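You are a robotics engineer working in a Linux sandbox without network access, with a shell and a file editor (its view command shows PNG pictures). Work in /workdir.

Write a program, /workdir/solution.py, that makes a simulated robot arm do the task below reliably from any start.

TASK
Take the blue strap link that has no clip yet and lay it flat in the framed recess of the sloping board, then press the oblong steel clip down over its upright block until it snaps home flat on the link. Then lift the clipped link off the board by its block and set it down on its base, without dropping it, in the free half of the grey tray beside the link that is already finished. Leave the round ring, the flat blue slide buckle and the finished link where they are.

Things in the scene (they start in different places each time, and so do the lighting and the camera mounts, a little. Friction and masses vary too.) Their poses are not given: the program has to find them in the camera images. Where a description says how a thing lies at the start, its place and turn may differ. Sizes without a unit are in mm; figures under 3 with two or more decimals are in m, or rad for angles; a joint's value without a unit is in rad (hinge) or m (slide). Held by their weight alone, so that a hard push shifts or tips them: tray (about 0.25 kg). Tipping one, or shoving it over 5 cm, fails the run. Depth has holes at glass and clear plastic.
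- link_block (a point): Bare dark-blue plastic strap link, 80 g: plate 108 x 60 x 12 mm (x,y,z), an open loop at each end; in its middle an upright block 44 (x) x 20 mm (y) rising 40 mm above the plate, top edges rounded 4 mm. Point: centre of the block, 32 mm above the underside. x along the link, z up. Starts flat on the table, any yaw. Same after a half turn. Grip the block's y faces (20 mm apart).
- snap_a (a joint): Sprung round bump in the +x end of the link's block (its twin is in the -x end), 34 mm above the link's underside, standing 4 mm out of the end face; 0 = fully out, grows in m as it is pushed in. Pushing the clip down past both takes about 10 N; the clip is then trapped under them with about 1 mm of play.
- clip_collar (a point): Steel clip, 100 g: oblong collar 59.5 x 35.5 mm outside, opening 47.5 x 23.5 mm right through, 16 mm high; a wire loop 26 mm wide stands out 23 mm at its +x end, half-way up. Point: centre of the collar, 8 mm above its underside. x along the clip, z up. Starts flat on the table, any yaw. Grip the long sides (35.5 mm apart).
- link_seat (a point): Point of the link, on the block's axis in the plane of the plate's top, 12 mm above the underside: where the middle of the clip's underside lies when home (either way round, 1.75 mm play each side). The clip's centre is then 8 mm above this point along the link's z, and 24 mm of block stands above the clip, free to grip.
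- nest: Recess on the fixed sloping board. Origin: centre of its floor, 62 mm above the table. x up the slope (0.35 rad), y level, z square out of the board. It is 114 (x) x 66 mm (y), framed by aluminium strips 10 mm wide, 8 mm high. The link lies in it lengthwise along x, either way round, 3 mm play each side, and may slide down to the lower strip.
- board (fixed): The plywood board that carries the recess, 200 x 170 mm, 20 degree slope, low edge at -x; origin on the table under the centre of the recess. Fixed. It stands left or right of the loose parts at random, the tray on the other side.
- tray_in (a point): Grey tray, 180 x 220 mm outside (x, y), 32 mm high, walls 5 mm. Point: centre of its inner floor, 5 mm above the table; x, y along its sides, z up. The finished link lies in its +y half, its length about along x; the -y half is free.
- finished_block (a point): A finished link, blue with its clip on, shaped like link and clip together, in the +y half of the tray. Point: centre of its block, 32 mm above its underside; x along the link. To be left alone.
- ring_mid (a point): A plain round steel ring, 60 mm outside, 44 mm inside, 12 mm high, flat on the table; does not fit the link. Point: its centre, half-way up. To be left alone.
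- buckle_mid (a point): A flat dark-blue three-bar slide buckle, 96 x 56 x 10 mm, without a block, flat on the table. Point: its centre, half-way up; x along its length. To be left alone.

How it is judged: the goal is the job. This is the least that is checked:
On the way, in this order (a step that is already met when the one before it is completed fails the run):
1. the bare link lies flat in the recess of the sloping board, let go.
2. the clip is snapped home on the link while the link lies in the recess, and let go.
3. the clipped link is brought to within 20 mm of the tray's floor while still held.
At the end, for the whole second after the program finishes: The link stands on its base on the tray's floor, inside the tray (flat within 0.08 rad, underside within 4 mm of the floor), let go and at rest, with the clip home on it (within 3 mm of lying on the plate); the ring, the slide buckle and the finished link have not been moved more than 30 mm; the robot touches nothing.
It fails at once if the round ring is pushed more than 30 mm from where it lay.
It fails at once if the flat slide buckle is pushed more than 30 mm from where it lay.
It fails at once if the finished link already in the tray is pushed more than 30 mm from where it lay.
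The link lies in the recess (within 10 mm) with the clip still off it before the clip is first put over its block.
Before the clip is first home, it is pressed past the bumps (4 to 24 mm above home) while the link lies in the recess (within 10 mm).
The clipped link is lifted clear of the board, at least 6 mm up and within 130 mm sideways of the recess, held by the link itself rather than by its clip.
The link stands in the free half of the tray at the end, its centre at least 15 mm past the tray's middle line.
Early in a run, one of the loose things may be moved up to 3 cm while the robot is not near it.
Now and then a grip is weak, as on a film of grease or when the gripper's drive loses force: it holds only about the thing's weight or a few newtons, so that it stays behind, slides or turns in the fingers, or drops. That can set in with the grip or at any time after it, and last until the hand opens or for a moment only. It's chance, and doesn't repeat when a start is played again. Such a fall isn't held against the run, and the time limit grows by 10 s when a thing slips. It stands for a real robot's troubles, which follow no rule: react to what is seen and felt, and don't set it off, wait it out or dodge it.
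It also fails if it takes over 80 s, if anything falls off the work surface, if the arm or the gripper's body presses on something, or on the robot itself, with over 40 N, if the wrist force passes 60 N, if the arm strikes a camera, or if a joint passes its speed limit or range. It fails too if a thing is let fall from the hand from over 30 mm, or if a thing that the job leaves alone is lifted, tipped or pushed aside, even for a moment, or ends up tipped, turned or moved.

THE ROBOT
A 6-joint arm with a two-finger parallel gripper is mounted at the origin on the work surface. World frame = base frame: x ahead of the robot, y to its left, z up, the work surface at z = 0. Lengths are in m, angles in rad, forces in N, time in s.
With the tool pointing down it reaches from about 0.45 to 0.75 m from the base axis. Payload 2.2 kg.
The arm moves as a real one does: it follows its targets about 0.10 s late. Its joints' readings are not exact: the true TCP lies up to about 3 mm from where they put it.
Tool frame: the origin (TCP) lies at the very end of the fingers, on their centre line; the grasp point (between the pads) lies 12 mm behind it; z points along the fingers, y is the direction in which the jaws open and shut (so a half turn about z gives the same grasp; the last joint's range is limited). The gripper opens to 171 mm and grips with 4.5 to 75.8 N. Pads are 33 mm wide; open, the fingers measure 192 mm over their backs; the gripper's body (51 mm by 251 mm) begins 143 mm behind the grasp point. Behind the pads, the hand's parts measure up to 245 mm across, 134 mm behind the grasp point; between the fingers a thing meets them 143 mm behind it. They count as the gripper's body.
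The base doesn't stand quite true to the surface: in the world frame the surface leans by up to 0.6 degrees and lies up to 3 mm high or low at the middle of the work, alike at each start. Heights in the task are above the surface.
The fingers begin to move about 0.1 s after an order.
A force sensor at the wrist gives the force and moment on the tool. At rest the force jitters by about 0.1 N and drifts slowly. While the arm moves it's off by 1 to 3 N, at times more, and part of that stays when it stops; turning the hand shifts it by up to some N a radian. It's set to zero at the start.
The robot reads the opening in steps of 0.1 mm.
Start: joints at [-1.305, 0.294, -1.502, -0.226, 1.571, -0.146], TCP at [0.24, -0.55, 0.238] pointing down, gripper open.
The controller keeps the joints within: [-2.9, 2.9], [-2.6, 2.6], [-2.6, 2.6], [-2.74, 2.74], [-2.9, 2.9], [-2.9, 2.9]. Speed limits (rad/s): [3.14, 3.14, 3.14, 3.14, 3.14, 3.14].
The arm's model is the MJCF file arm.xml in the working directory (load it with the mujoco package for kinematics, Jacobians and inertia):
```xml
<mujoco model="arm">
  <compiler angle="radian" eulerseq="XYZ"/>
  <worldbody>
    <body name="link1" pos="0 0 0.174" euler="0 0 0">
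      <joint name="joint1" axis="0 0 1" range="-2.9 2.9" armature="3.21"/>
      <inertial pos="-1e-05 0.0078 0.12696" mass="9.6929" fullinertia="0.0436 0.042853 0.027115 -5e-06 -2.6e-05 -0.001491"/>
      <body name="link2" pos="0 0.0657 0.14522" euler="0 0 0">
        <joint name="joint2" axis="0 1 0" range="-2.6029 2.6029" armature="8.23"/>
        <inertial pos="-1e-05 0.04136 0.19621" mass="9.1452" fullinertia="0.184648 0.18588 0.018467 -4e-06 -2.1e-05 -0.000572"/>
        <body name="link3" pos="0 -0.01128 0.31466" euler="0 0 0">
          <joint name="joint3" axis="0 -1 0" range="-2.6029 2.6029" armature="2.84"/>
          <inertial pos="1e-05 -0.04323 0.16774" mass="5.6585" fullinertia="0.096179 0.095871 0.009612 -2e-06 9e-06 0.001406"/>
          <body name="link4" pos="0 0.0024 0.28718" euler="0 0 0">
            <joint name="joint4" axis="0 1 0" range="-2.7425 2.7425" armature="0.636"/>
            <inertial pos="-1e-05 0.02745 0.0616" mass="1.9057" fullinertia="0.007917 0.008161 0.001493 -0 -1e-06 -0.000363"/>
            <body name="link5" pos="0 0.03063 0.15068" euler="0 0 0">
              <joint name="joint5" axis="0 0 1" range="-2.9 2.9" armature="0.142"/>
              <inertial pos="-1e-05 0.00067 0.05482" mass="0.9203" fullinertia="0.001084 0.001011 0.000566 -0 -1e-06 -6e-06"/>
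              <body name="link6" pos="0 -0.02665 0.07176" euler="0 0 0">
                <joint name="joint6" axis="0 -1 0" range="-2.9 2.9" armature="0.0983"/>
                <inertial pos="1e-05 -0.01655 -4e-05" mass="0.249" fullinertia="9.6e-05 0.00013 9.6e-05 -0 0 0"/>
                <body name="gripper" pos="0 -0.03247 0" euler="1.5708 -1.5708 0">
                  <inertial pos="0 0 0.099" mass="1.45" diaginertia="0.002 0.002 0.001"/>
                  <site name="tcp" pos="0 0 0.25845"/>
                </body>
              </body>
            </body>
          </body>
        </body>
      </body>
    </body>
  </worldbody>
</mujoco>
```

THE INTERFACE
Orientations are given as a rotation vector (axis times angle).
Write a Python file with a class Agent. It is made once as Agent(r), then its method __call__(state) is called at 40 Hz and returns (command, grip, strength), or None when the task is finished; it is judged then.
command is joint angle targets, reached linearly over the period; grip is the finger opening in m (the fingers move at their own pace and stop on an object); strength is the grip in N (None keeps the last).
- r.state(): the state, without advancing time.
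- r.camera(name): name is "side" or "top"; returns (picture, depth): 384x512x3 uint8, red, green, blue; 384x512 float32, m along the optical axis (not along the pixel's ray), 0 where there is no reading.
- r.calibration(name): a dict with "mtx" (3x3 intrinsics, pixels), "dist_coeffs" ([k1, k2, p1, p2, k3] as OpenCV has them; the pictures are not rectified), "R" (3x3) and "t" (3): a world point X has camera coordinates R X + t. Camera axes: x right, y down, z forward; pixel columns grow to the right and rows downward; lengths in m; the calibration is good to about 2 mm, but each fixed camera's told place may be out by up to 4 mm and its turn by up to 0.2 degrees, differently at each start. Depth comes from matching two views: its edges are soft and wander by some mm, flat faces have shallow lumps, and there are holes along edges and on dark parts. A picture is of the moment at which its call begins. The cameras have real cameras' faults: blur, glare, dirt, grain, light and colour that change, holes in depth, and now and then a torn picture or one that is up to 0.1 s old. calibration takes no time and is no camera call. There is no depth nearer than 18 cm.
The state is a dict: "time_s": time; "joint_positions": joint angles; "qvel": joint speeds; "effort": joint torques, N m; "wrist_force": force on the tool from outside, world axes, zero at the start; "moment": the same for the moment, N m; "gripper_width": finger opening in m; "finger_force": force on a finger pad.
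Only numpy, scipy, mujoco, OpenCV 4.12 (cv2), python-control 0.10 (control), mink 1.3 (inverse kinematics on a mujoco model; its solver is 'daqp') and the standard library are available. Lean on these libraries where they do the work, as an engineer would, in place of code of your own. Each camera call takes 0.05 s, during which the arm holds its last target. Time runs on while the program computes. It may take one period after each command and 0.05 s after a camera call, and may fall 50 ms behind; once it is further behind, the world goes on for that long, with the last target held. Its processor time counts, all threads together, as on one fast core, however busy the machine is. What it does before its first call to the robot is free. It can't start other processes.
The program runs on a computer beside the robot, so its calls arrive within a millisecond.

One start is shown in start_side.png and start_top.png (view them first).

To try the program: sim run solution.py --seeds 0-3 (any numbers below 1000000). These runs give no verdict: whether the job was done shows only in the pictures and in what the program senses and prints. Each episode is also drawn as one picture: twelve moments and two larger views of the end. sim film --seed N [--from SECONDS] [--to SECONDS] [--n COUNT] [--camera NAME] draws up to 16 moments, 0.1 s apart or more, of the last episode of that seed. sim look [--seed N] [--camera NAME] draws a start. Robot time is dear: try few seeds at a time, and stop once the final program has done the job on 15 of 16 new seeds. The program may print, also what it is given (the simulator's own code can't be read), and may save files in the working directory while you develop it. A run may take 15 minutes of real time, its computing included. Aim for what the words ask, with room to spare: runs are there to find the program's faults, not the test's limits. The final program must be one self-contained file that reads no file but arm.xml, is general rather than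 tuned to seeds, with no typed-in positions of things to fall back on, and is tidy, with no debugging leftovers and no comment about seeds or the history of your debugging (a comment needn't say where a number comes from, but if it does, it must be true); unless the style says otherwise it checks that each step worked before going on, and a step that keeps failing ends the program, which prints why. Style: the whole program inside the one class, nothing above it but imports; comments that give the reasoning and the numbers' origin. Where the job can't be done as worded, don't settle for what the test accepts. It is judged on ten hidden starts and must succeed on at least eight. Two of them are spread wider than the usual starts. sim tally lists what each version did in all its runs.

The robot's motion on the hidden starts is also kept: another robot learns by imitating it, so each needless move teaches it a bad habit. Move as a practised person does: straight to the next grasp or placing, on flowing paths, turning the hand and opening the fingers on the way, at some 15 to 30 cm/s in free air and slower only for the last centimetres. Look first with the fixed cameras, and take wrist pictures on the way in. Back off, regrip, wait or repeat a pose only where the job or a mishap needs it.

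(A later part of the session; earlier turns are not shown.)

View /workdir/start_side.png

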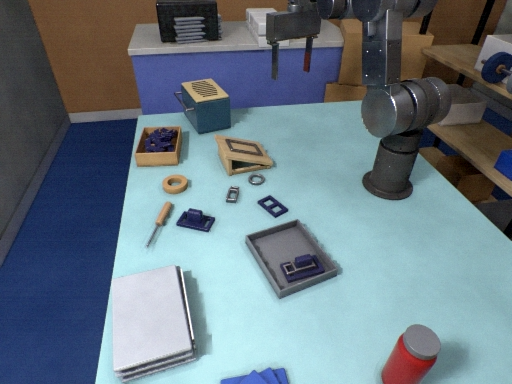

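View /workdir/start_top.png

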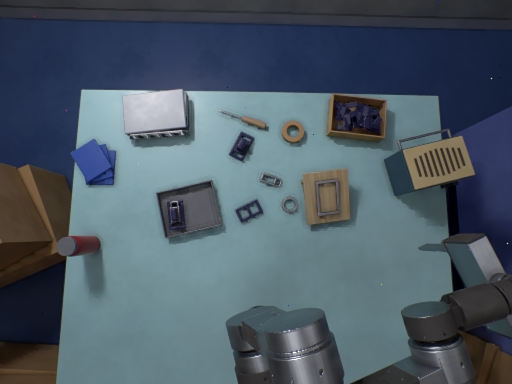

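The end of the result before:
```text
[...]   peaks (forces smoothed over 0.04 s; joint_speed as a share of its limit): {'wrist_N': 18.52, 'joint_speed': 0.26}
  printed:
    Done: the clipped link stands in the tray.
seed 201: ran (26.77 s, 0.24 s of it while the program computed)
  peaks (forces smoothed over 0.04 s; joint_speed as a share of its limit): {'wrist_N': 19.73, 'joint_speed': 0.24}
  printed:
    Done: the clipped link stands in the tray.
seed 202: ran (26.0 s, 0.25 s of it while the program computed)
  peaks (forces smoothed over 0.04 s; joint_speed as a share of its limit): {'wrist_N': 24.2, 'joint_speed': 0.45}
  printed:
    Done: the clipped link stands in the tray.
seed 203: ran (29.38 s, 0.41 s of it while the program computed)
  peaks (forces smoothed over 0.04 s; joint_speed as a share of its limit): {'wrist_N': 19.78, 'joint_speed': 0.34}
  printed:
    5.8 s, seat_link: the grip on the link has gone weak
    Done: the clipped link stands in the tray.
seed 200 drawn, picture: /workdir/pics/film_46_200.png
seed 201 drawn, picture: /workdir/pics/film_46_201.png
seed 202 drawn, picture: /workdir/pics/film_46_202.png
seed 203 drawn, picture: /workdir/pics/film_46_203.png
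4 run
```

```bash
cd /workdir && cat > dev/ends.py <<'E'
import sys,glob,cv2,numpy as np
rows=[]
for s in sys.argv[1:]:
    f=sorted(glob.glob(f'pics/film_*_{s}.png'),key=lambda f:int(f.split('_')[1]))[-1]; im=cv2.imread(f)
    st=cv2.resize(im[:225,:300],(600,450),interpolation=cv2.INTER_CUBIC)
    r=np.hstack([st[90:,80:500],im[675:,600:][90:,80:500],im[675:,:600][60:420,60:560]])
    cv2.putText(r,s,(5,20),0,.7,(0,255,255),2); rows.append(r)
cv2.imwrite('dev/p.png',np.vstack(rows))
E
python dev/ends.py 200 201 202 203
```

View /workdir/dev/p.png

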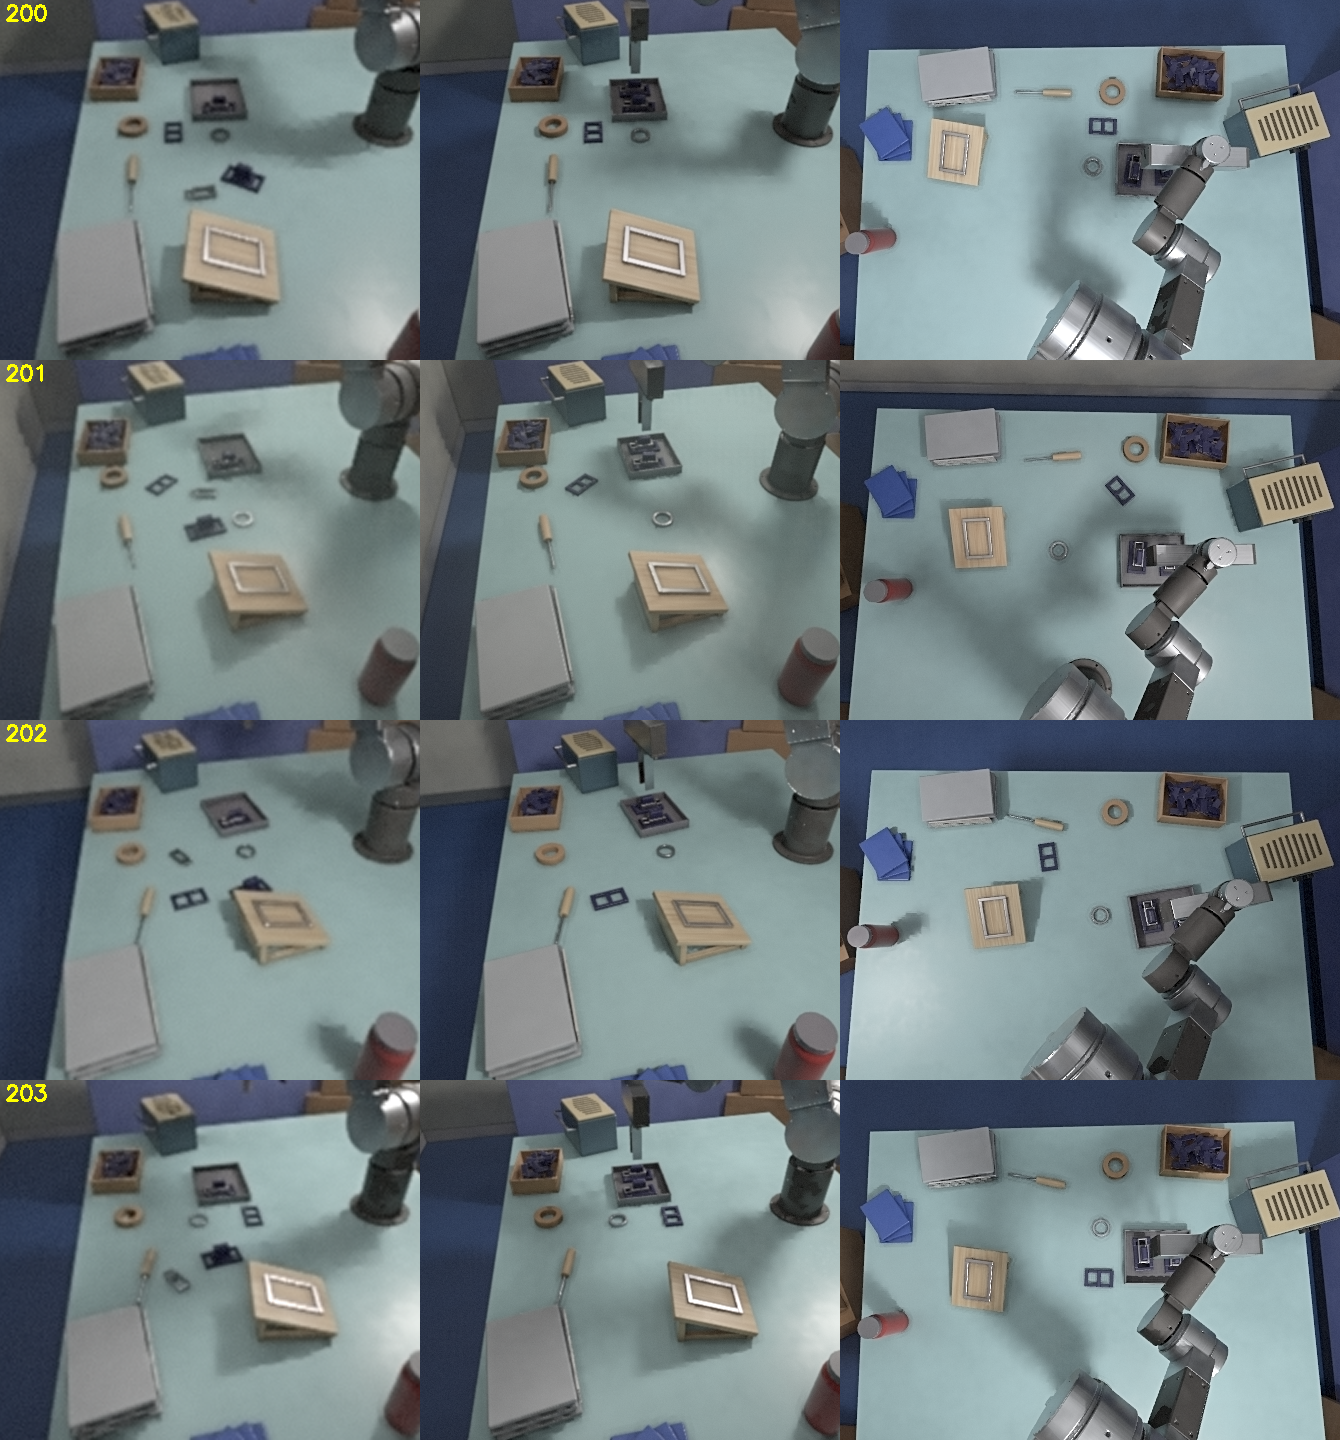

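```bash
cd /workdir && sim run solution.py --seeds 204-207; python dev/ends.py 204 205 206 207
```

View /workdir/dev/p.png

```text
seed 204: ran (27.37 s, 0.28 s of it while the program computed)
  peaks (forces smoothed over 0.04 s; joint_speed as a share of its limit): {'wrist_N': 18.38, 'joint_speed': 0.49}
  printed:
    Done: the clipped link stands in the tray.
seed 205: ran (25.83 s, 0.36 s of it while the program computed)
  peaks (forces smoothed over 0.04 s; joint_speed as a share of its limit): {'wrist_N': 17.52, 'joint_speed': 0.49}
  printed:
    Done: the clipped link stands in the tray.
seed 206: ran (27.27 s, 0.62 s of it while the program computed)
  peaks (forces smoothed over 0.04 s; joint_speed as a share of its limit): {'wrist_N': 18.19, 'joint_speed': 0.41}
  printed:
    Done: the clipped link stands in the tray.
seed 207: ran (26.27 s, 0.3 s of it while the program computed)
  peaks (forces smoothed over 0.04 s; joint_speed as a share of its limit): {'wrist_N': 20.46, 'joint_speed': 0.32}
  printed:
    Done: the clipped link stands in the tray.
seed 204 drawn, picture: /workdir/pics/film_50_204.png
seed 205 drawn, picture: /workdir/pics/film_50_205.png
seed 206 drawn, picture: /workdir/pics/film_50_206.png
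seed 207 drawn, picture: /workdir/pics/film_50_207.png
4 run
```

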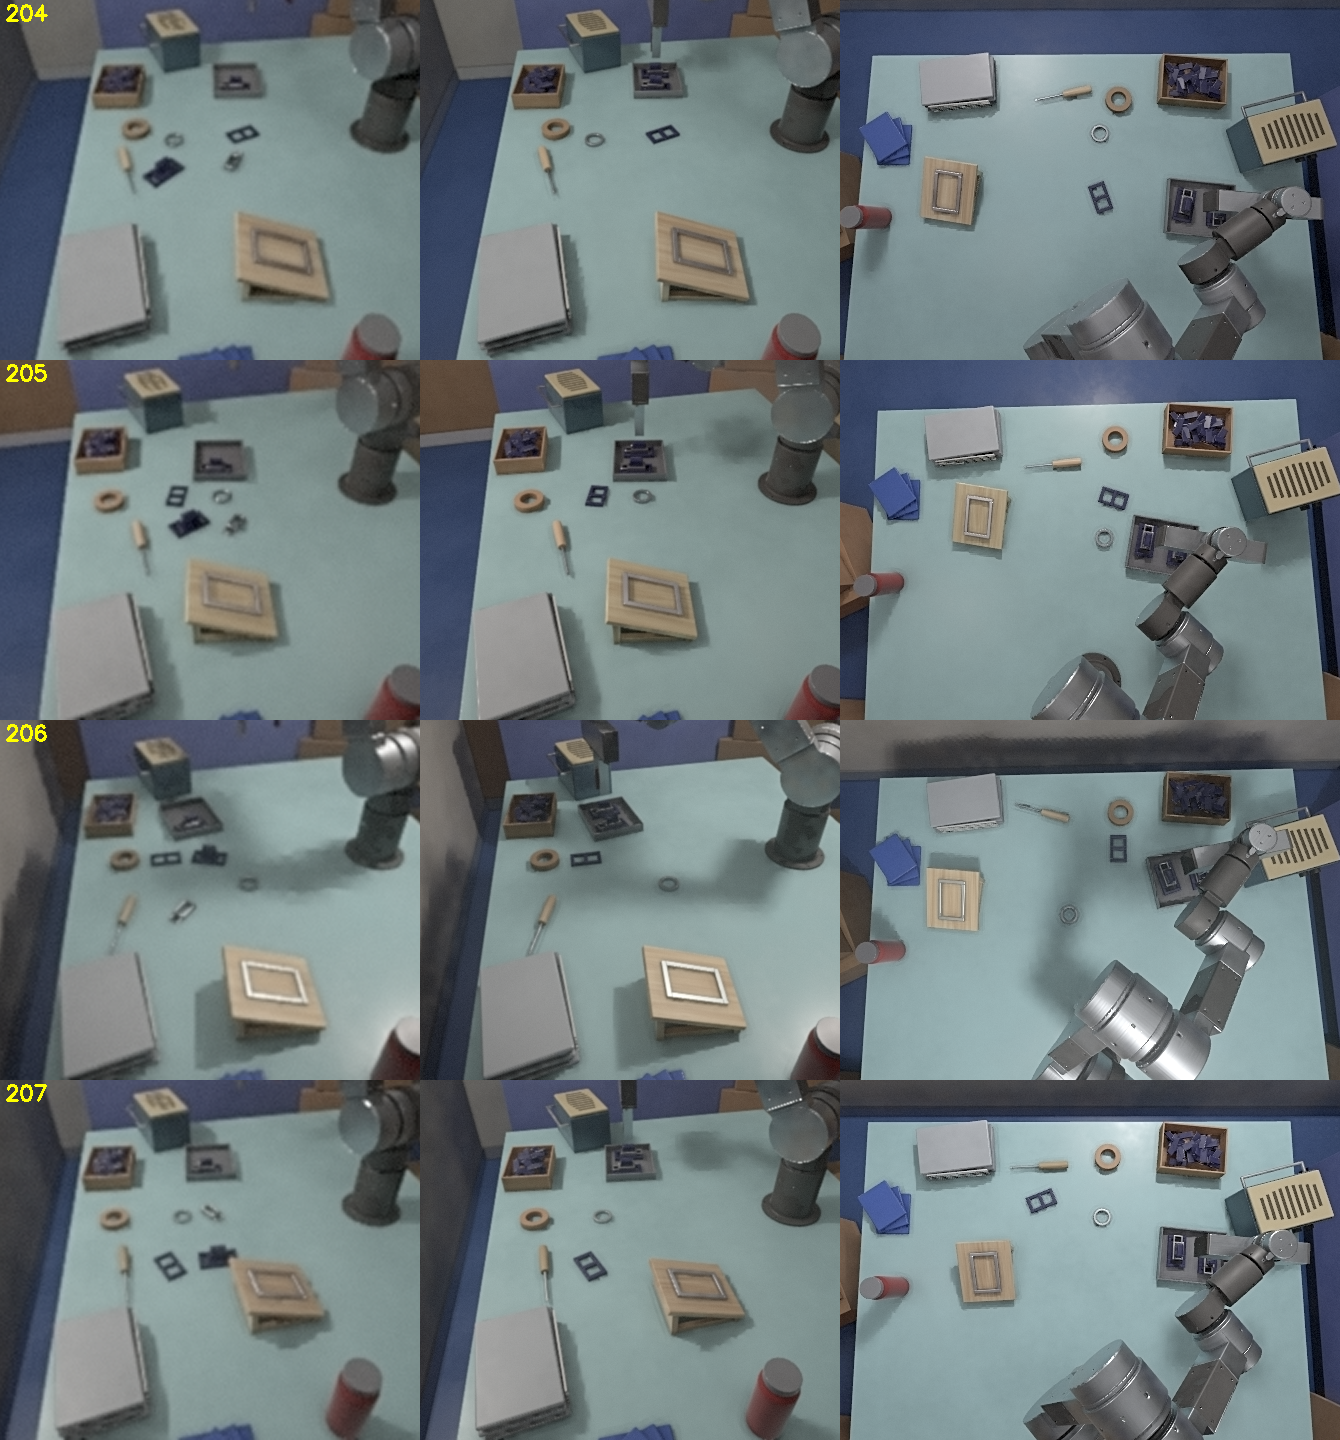

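```bash
cd /workdir && sim run solution.py --seeds 208-211; python dev/ends.py 208 209 210 211
```

View /workdir/dev/p.png

```text
seed 208: ran (27.44 s, 0.19 s of it while the program computed)
  peaks (forces smoothed over 0.04 s; joint_speed as a share of its limit): {'wrist_N': 18.57, 'joint_speed': 0.3}
  printed:
    Done: the clipped link stands in the tray.
seed 209: ran (26.27 s, 0.22 s of it while the program computed)
  peaks (forces smoothed over 0.04 s; joint_speed as a share of its limit): {'wrist_N': 19.76, 'joint_speed': 0.3}
  printed:
    Done: the clipped link stands in the tray.
seed 210: ran (27.82 s, 0.23 s of it while the program computed)
  peaks (forces smoothed over 0.04 s; joint_speed as a share of its limit): {'wrist_N': 21.06, 'joint_speed': 0.29}
  printed:
    Done: the clipped link stands in the tray.
seed 211: ran (26.79 s, 0.24 s of it while the program computed)
  peaks (forces smoothed over 0.04 s; joint_speed as a share of its limit): {'wrist_N': 19.61, 'joint_speed': 0.27}
  printed:
    Done: the clipped link stands in the tray.
seed 208 drawn, picture: /workdir/pics/film_54_208.png
seed 209 drawn, picture: /workdir/pics/film_54_209.png
seed 210 drawn, picture: /workdir/pics/film_54_210.png
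seed 211 drawn, picture: /workdir/pics/film_54_211.png
4 run
```

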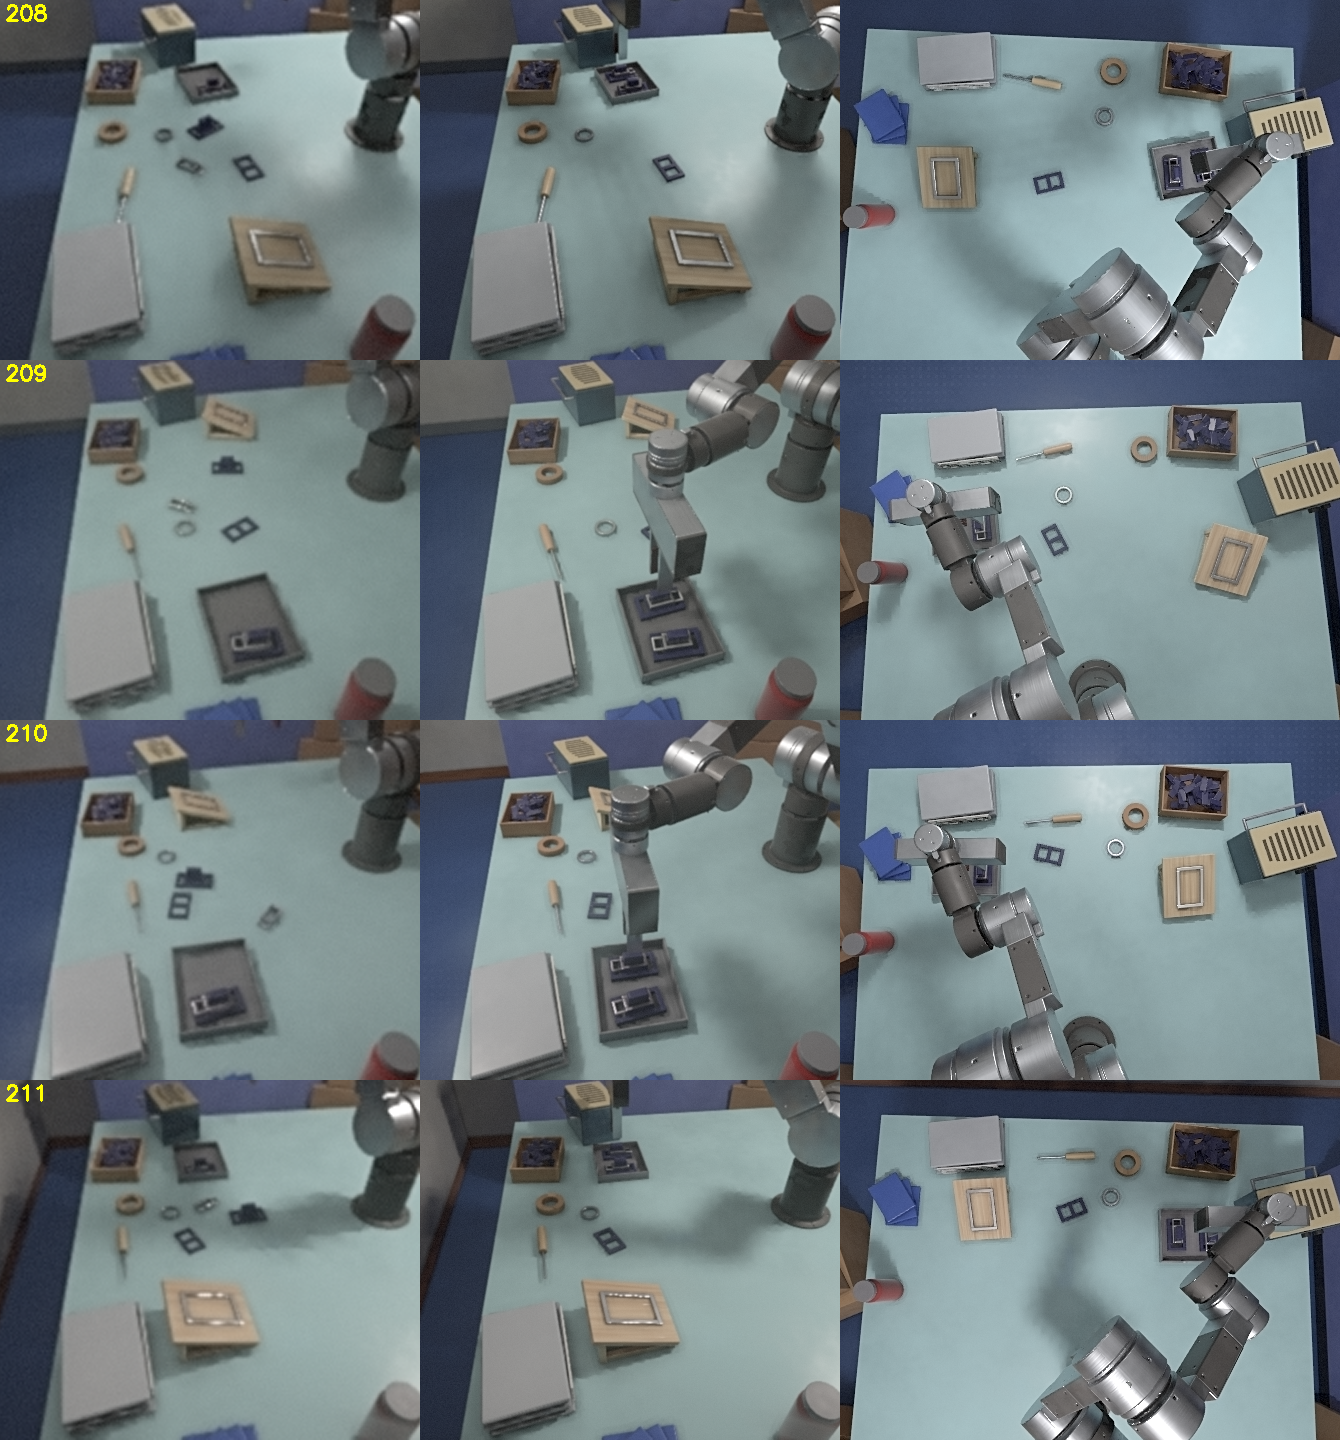

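```bash
cd /workdir && sim run solution.py --seeds 212-215; python dev/ends.py 212 213 214 215
```

View /workdir/dev/p.png

```text
seed 212: ran (29.79 s, 0.27 s of it while the program computed)
  peaks (forces smoothed over 0.04 s; joint_speed as a share of its limit): {'wrist_N': 23.16, 'joint_speed': 0.74}
  printed:
    Done: the clipped link stands in the tray.
seed 213: ran (38.71 s, 0.56 s of it while the program computed)
  peaks (forces smoothed over 0.04 s; joint_speed as a share of its limit): {'wrist_N': 17.87, 'joint_speed': 0.72}
  printed:
    17.6 s, snap_clip: the clip has turned too far in the fingers
    Done: the clipped link stands in the tray.
seed 214: ran (25.44 s, 0.42 s of it while the program computed)
  peaks (forces smoothed over 0.04 s; joint_speed as a share of its limit): {'wrist_N': 28.5, 'joint_speed': 0.59}
  printed:
    Done: the clipped link stands in the tray.
seed 215: ran (27.45 s, 0.25 s of it while the program computed)
  peaks (forces smoothed over 0.04 s; joint_speed as a share of its limit): {'wrist_N': 18.17, 'joint_speed': 0.32}
  printed:
    Done: the clipped link stands in the tray.
seed 212 drawn, picture: /workdir/pics/film_58_212.png
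seed 213 drawn, picture: /workdir/pics/film_58_213.png
seed 214 drawn, picture: /workdir/pics/film_58_214.png
seed 215 drawn, picture: /workdir/pics/film_58_215.png
4 run
```

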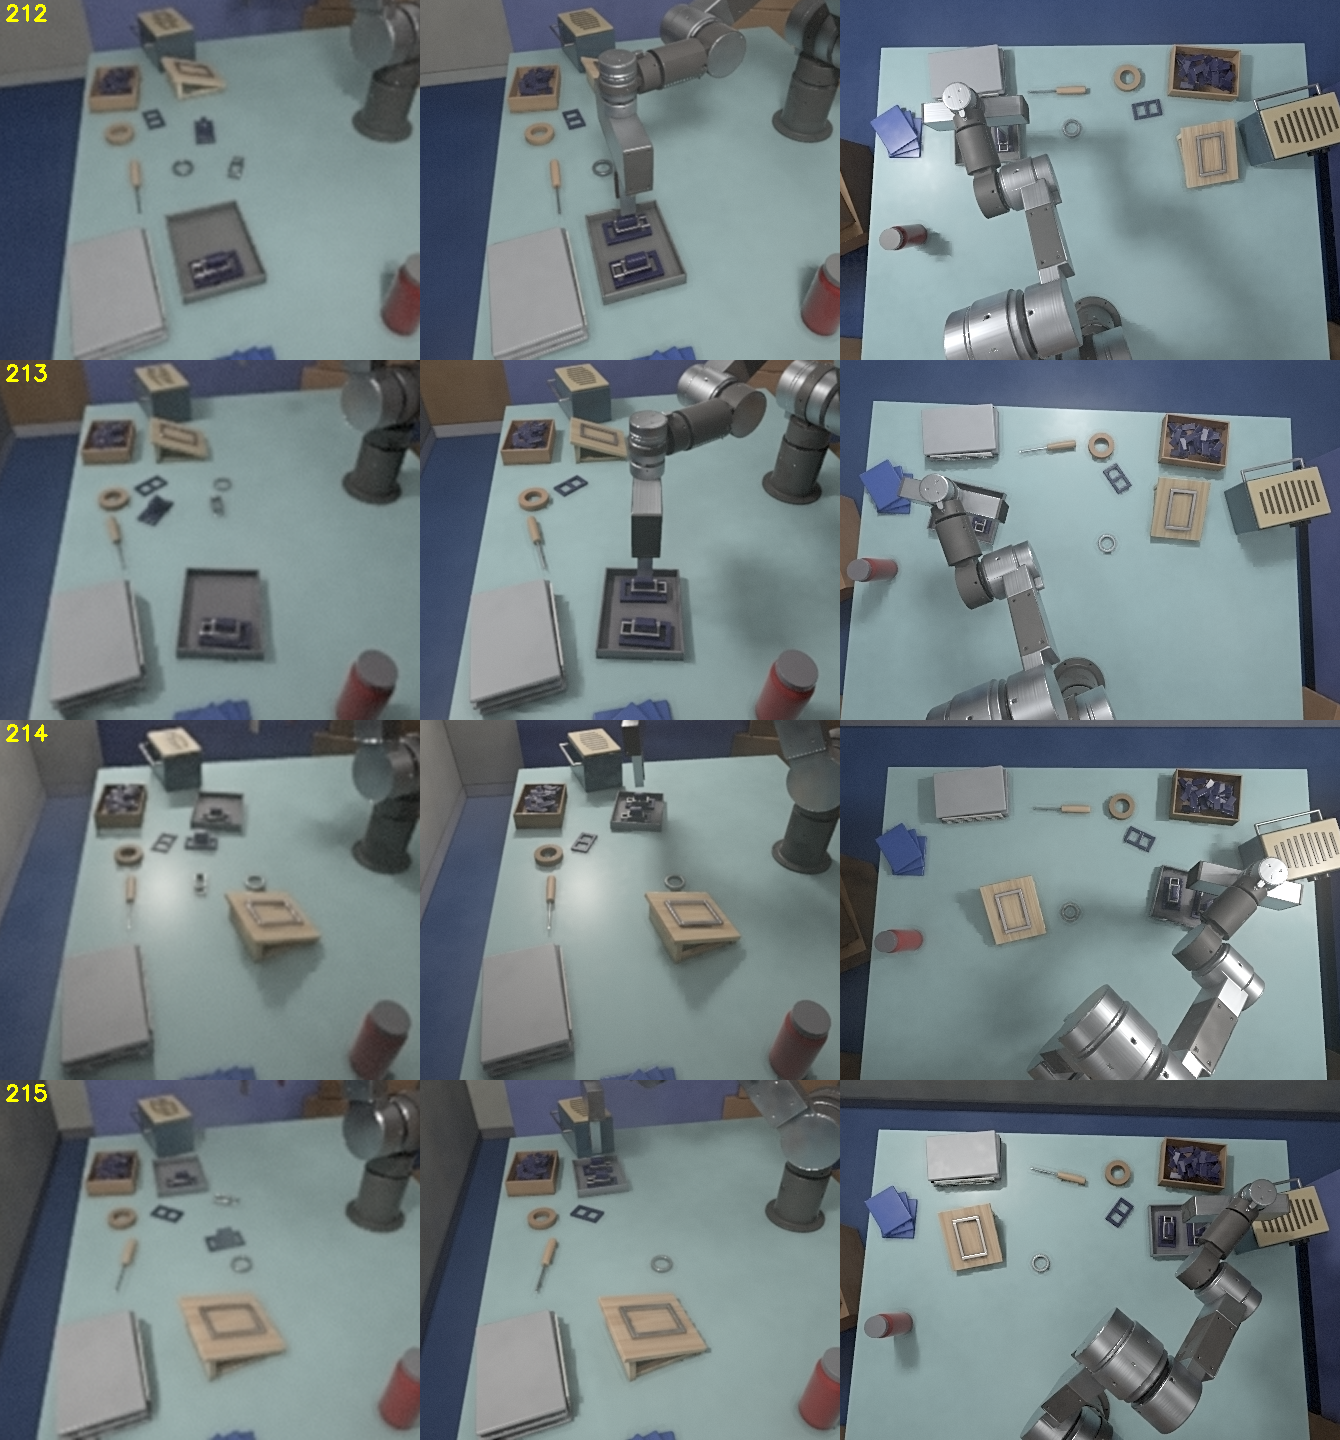

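```bash
cd /workdir && sim film --seed 213 --from 13 --to 28 --n 16 --camera side; sim tally; md5sum solution.py
```

```text
picture: /workdir/pics/part_5_213.png
versions 1-4: 20 runs
version 5, dev/dbg.py: 8 runs, on seeds 0-4,7,9,11; peak wrist force 15 N, highest fall 0 mm, largest shift of a thing to be left alone 0 mm
version 6, dev/dbg.py: 1 runs, on seeds 4; peak wrist force 18 N, highest fall 1 mm, largest shift of a thing to be left alone 0 mm
version 7, dev/dbg.py: 1 runs, on seeds 20; peak wrist force 20 N, highest fall 2 mm, largest shift of a thing to be left alone 0 mm
version 8, dev/dbg.py: 1 runs, on seeds 20; peak wrist force 3 N, highest fall 41 mm, largest shift of a thing to be left alone 0 mm
version 9, dev/dbg.py: 1 runs, on seeds 21; peak wrist force 10 N, highest fall 37 mm, largest shift of a thing to be left alone 3 mm
version 10, dev/dbg.py: 2 runs, on seeds 4,22; peak wrist force 19 N, highest fall 88 mm, largest shift of a thing to be left alone 8 mm
version 11, dev/dbg.py: 1 runs, on seeds 23; peak wrist force 12 N, highest fall 0 mm, largest shift of a thing to be left alone 0 mm
version 12, dev/dbg.py: 1 runs, on seeds 24; peak wrist force 20 N, highest fall 0 mm, largest shift of a thing to be left alone 0 mm
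version 13, dev/dbg.py: 1 runs, on seeds 24; peak wrist force 19 N, highest fall 1 mm, largest shift of a thing to be left alone 0 mm
version 14, solution.py: 4 runs, on seeds 100-103; peak wrist force 26 N, highest fall 1 mm, largest shift of a thing to be left alone 0 mm
version 15, dev/dbg.py: 1 runs, on seeds 103; peak wrist force 18 N, highest fall 1 mm, largest shift of a thing to be left alone 0 mm
version 16, solution.py as it stands: 16 runs, on seeds 200-215; peak wrist force 28 N, highest fall 2 mm, largest shift of a thing to be left alone 0 mm
36ee88be1fd3761cc33c30617100e342  solution.py
```

View /workdir/pics/part_5_213.png

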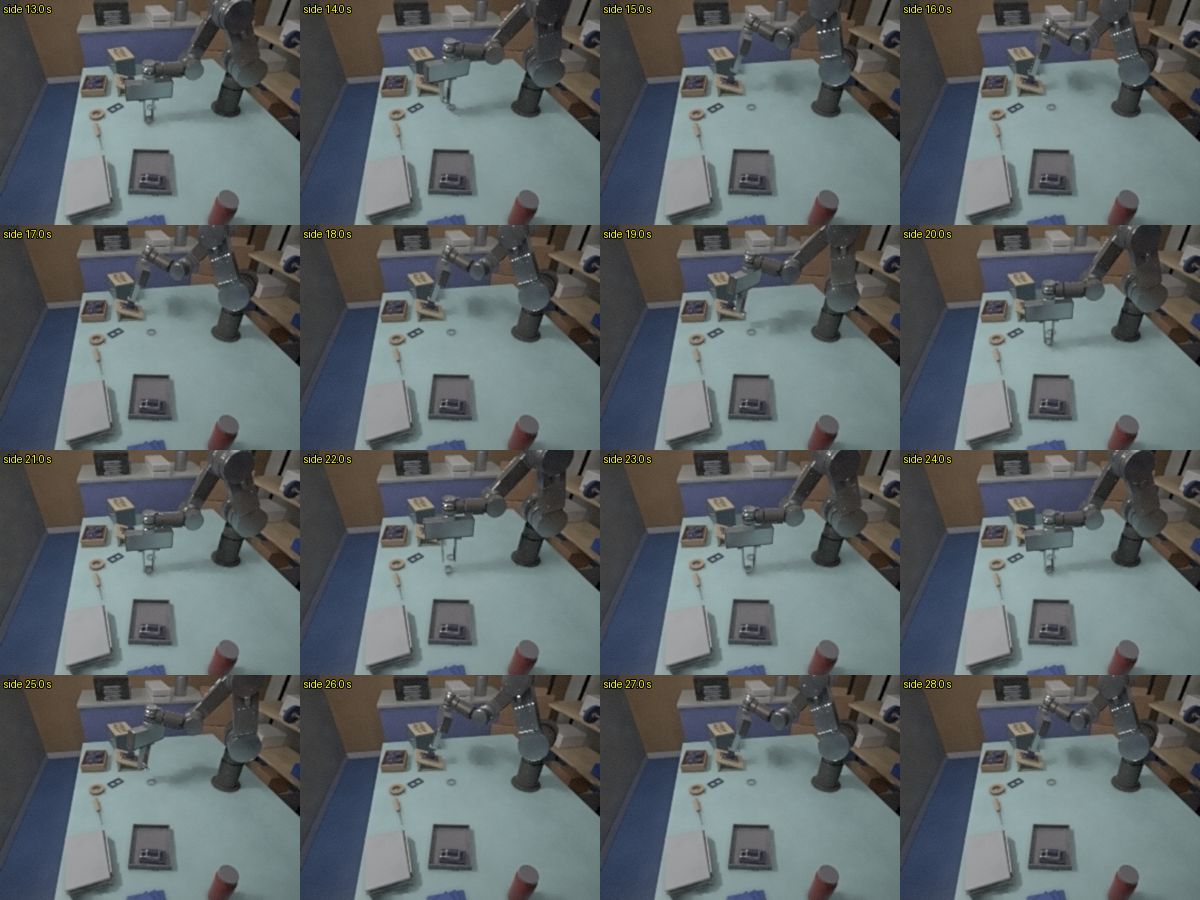

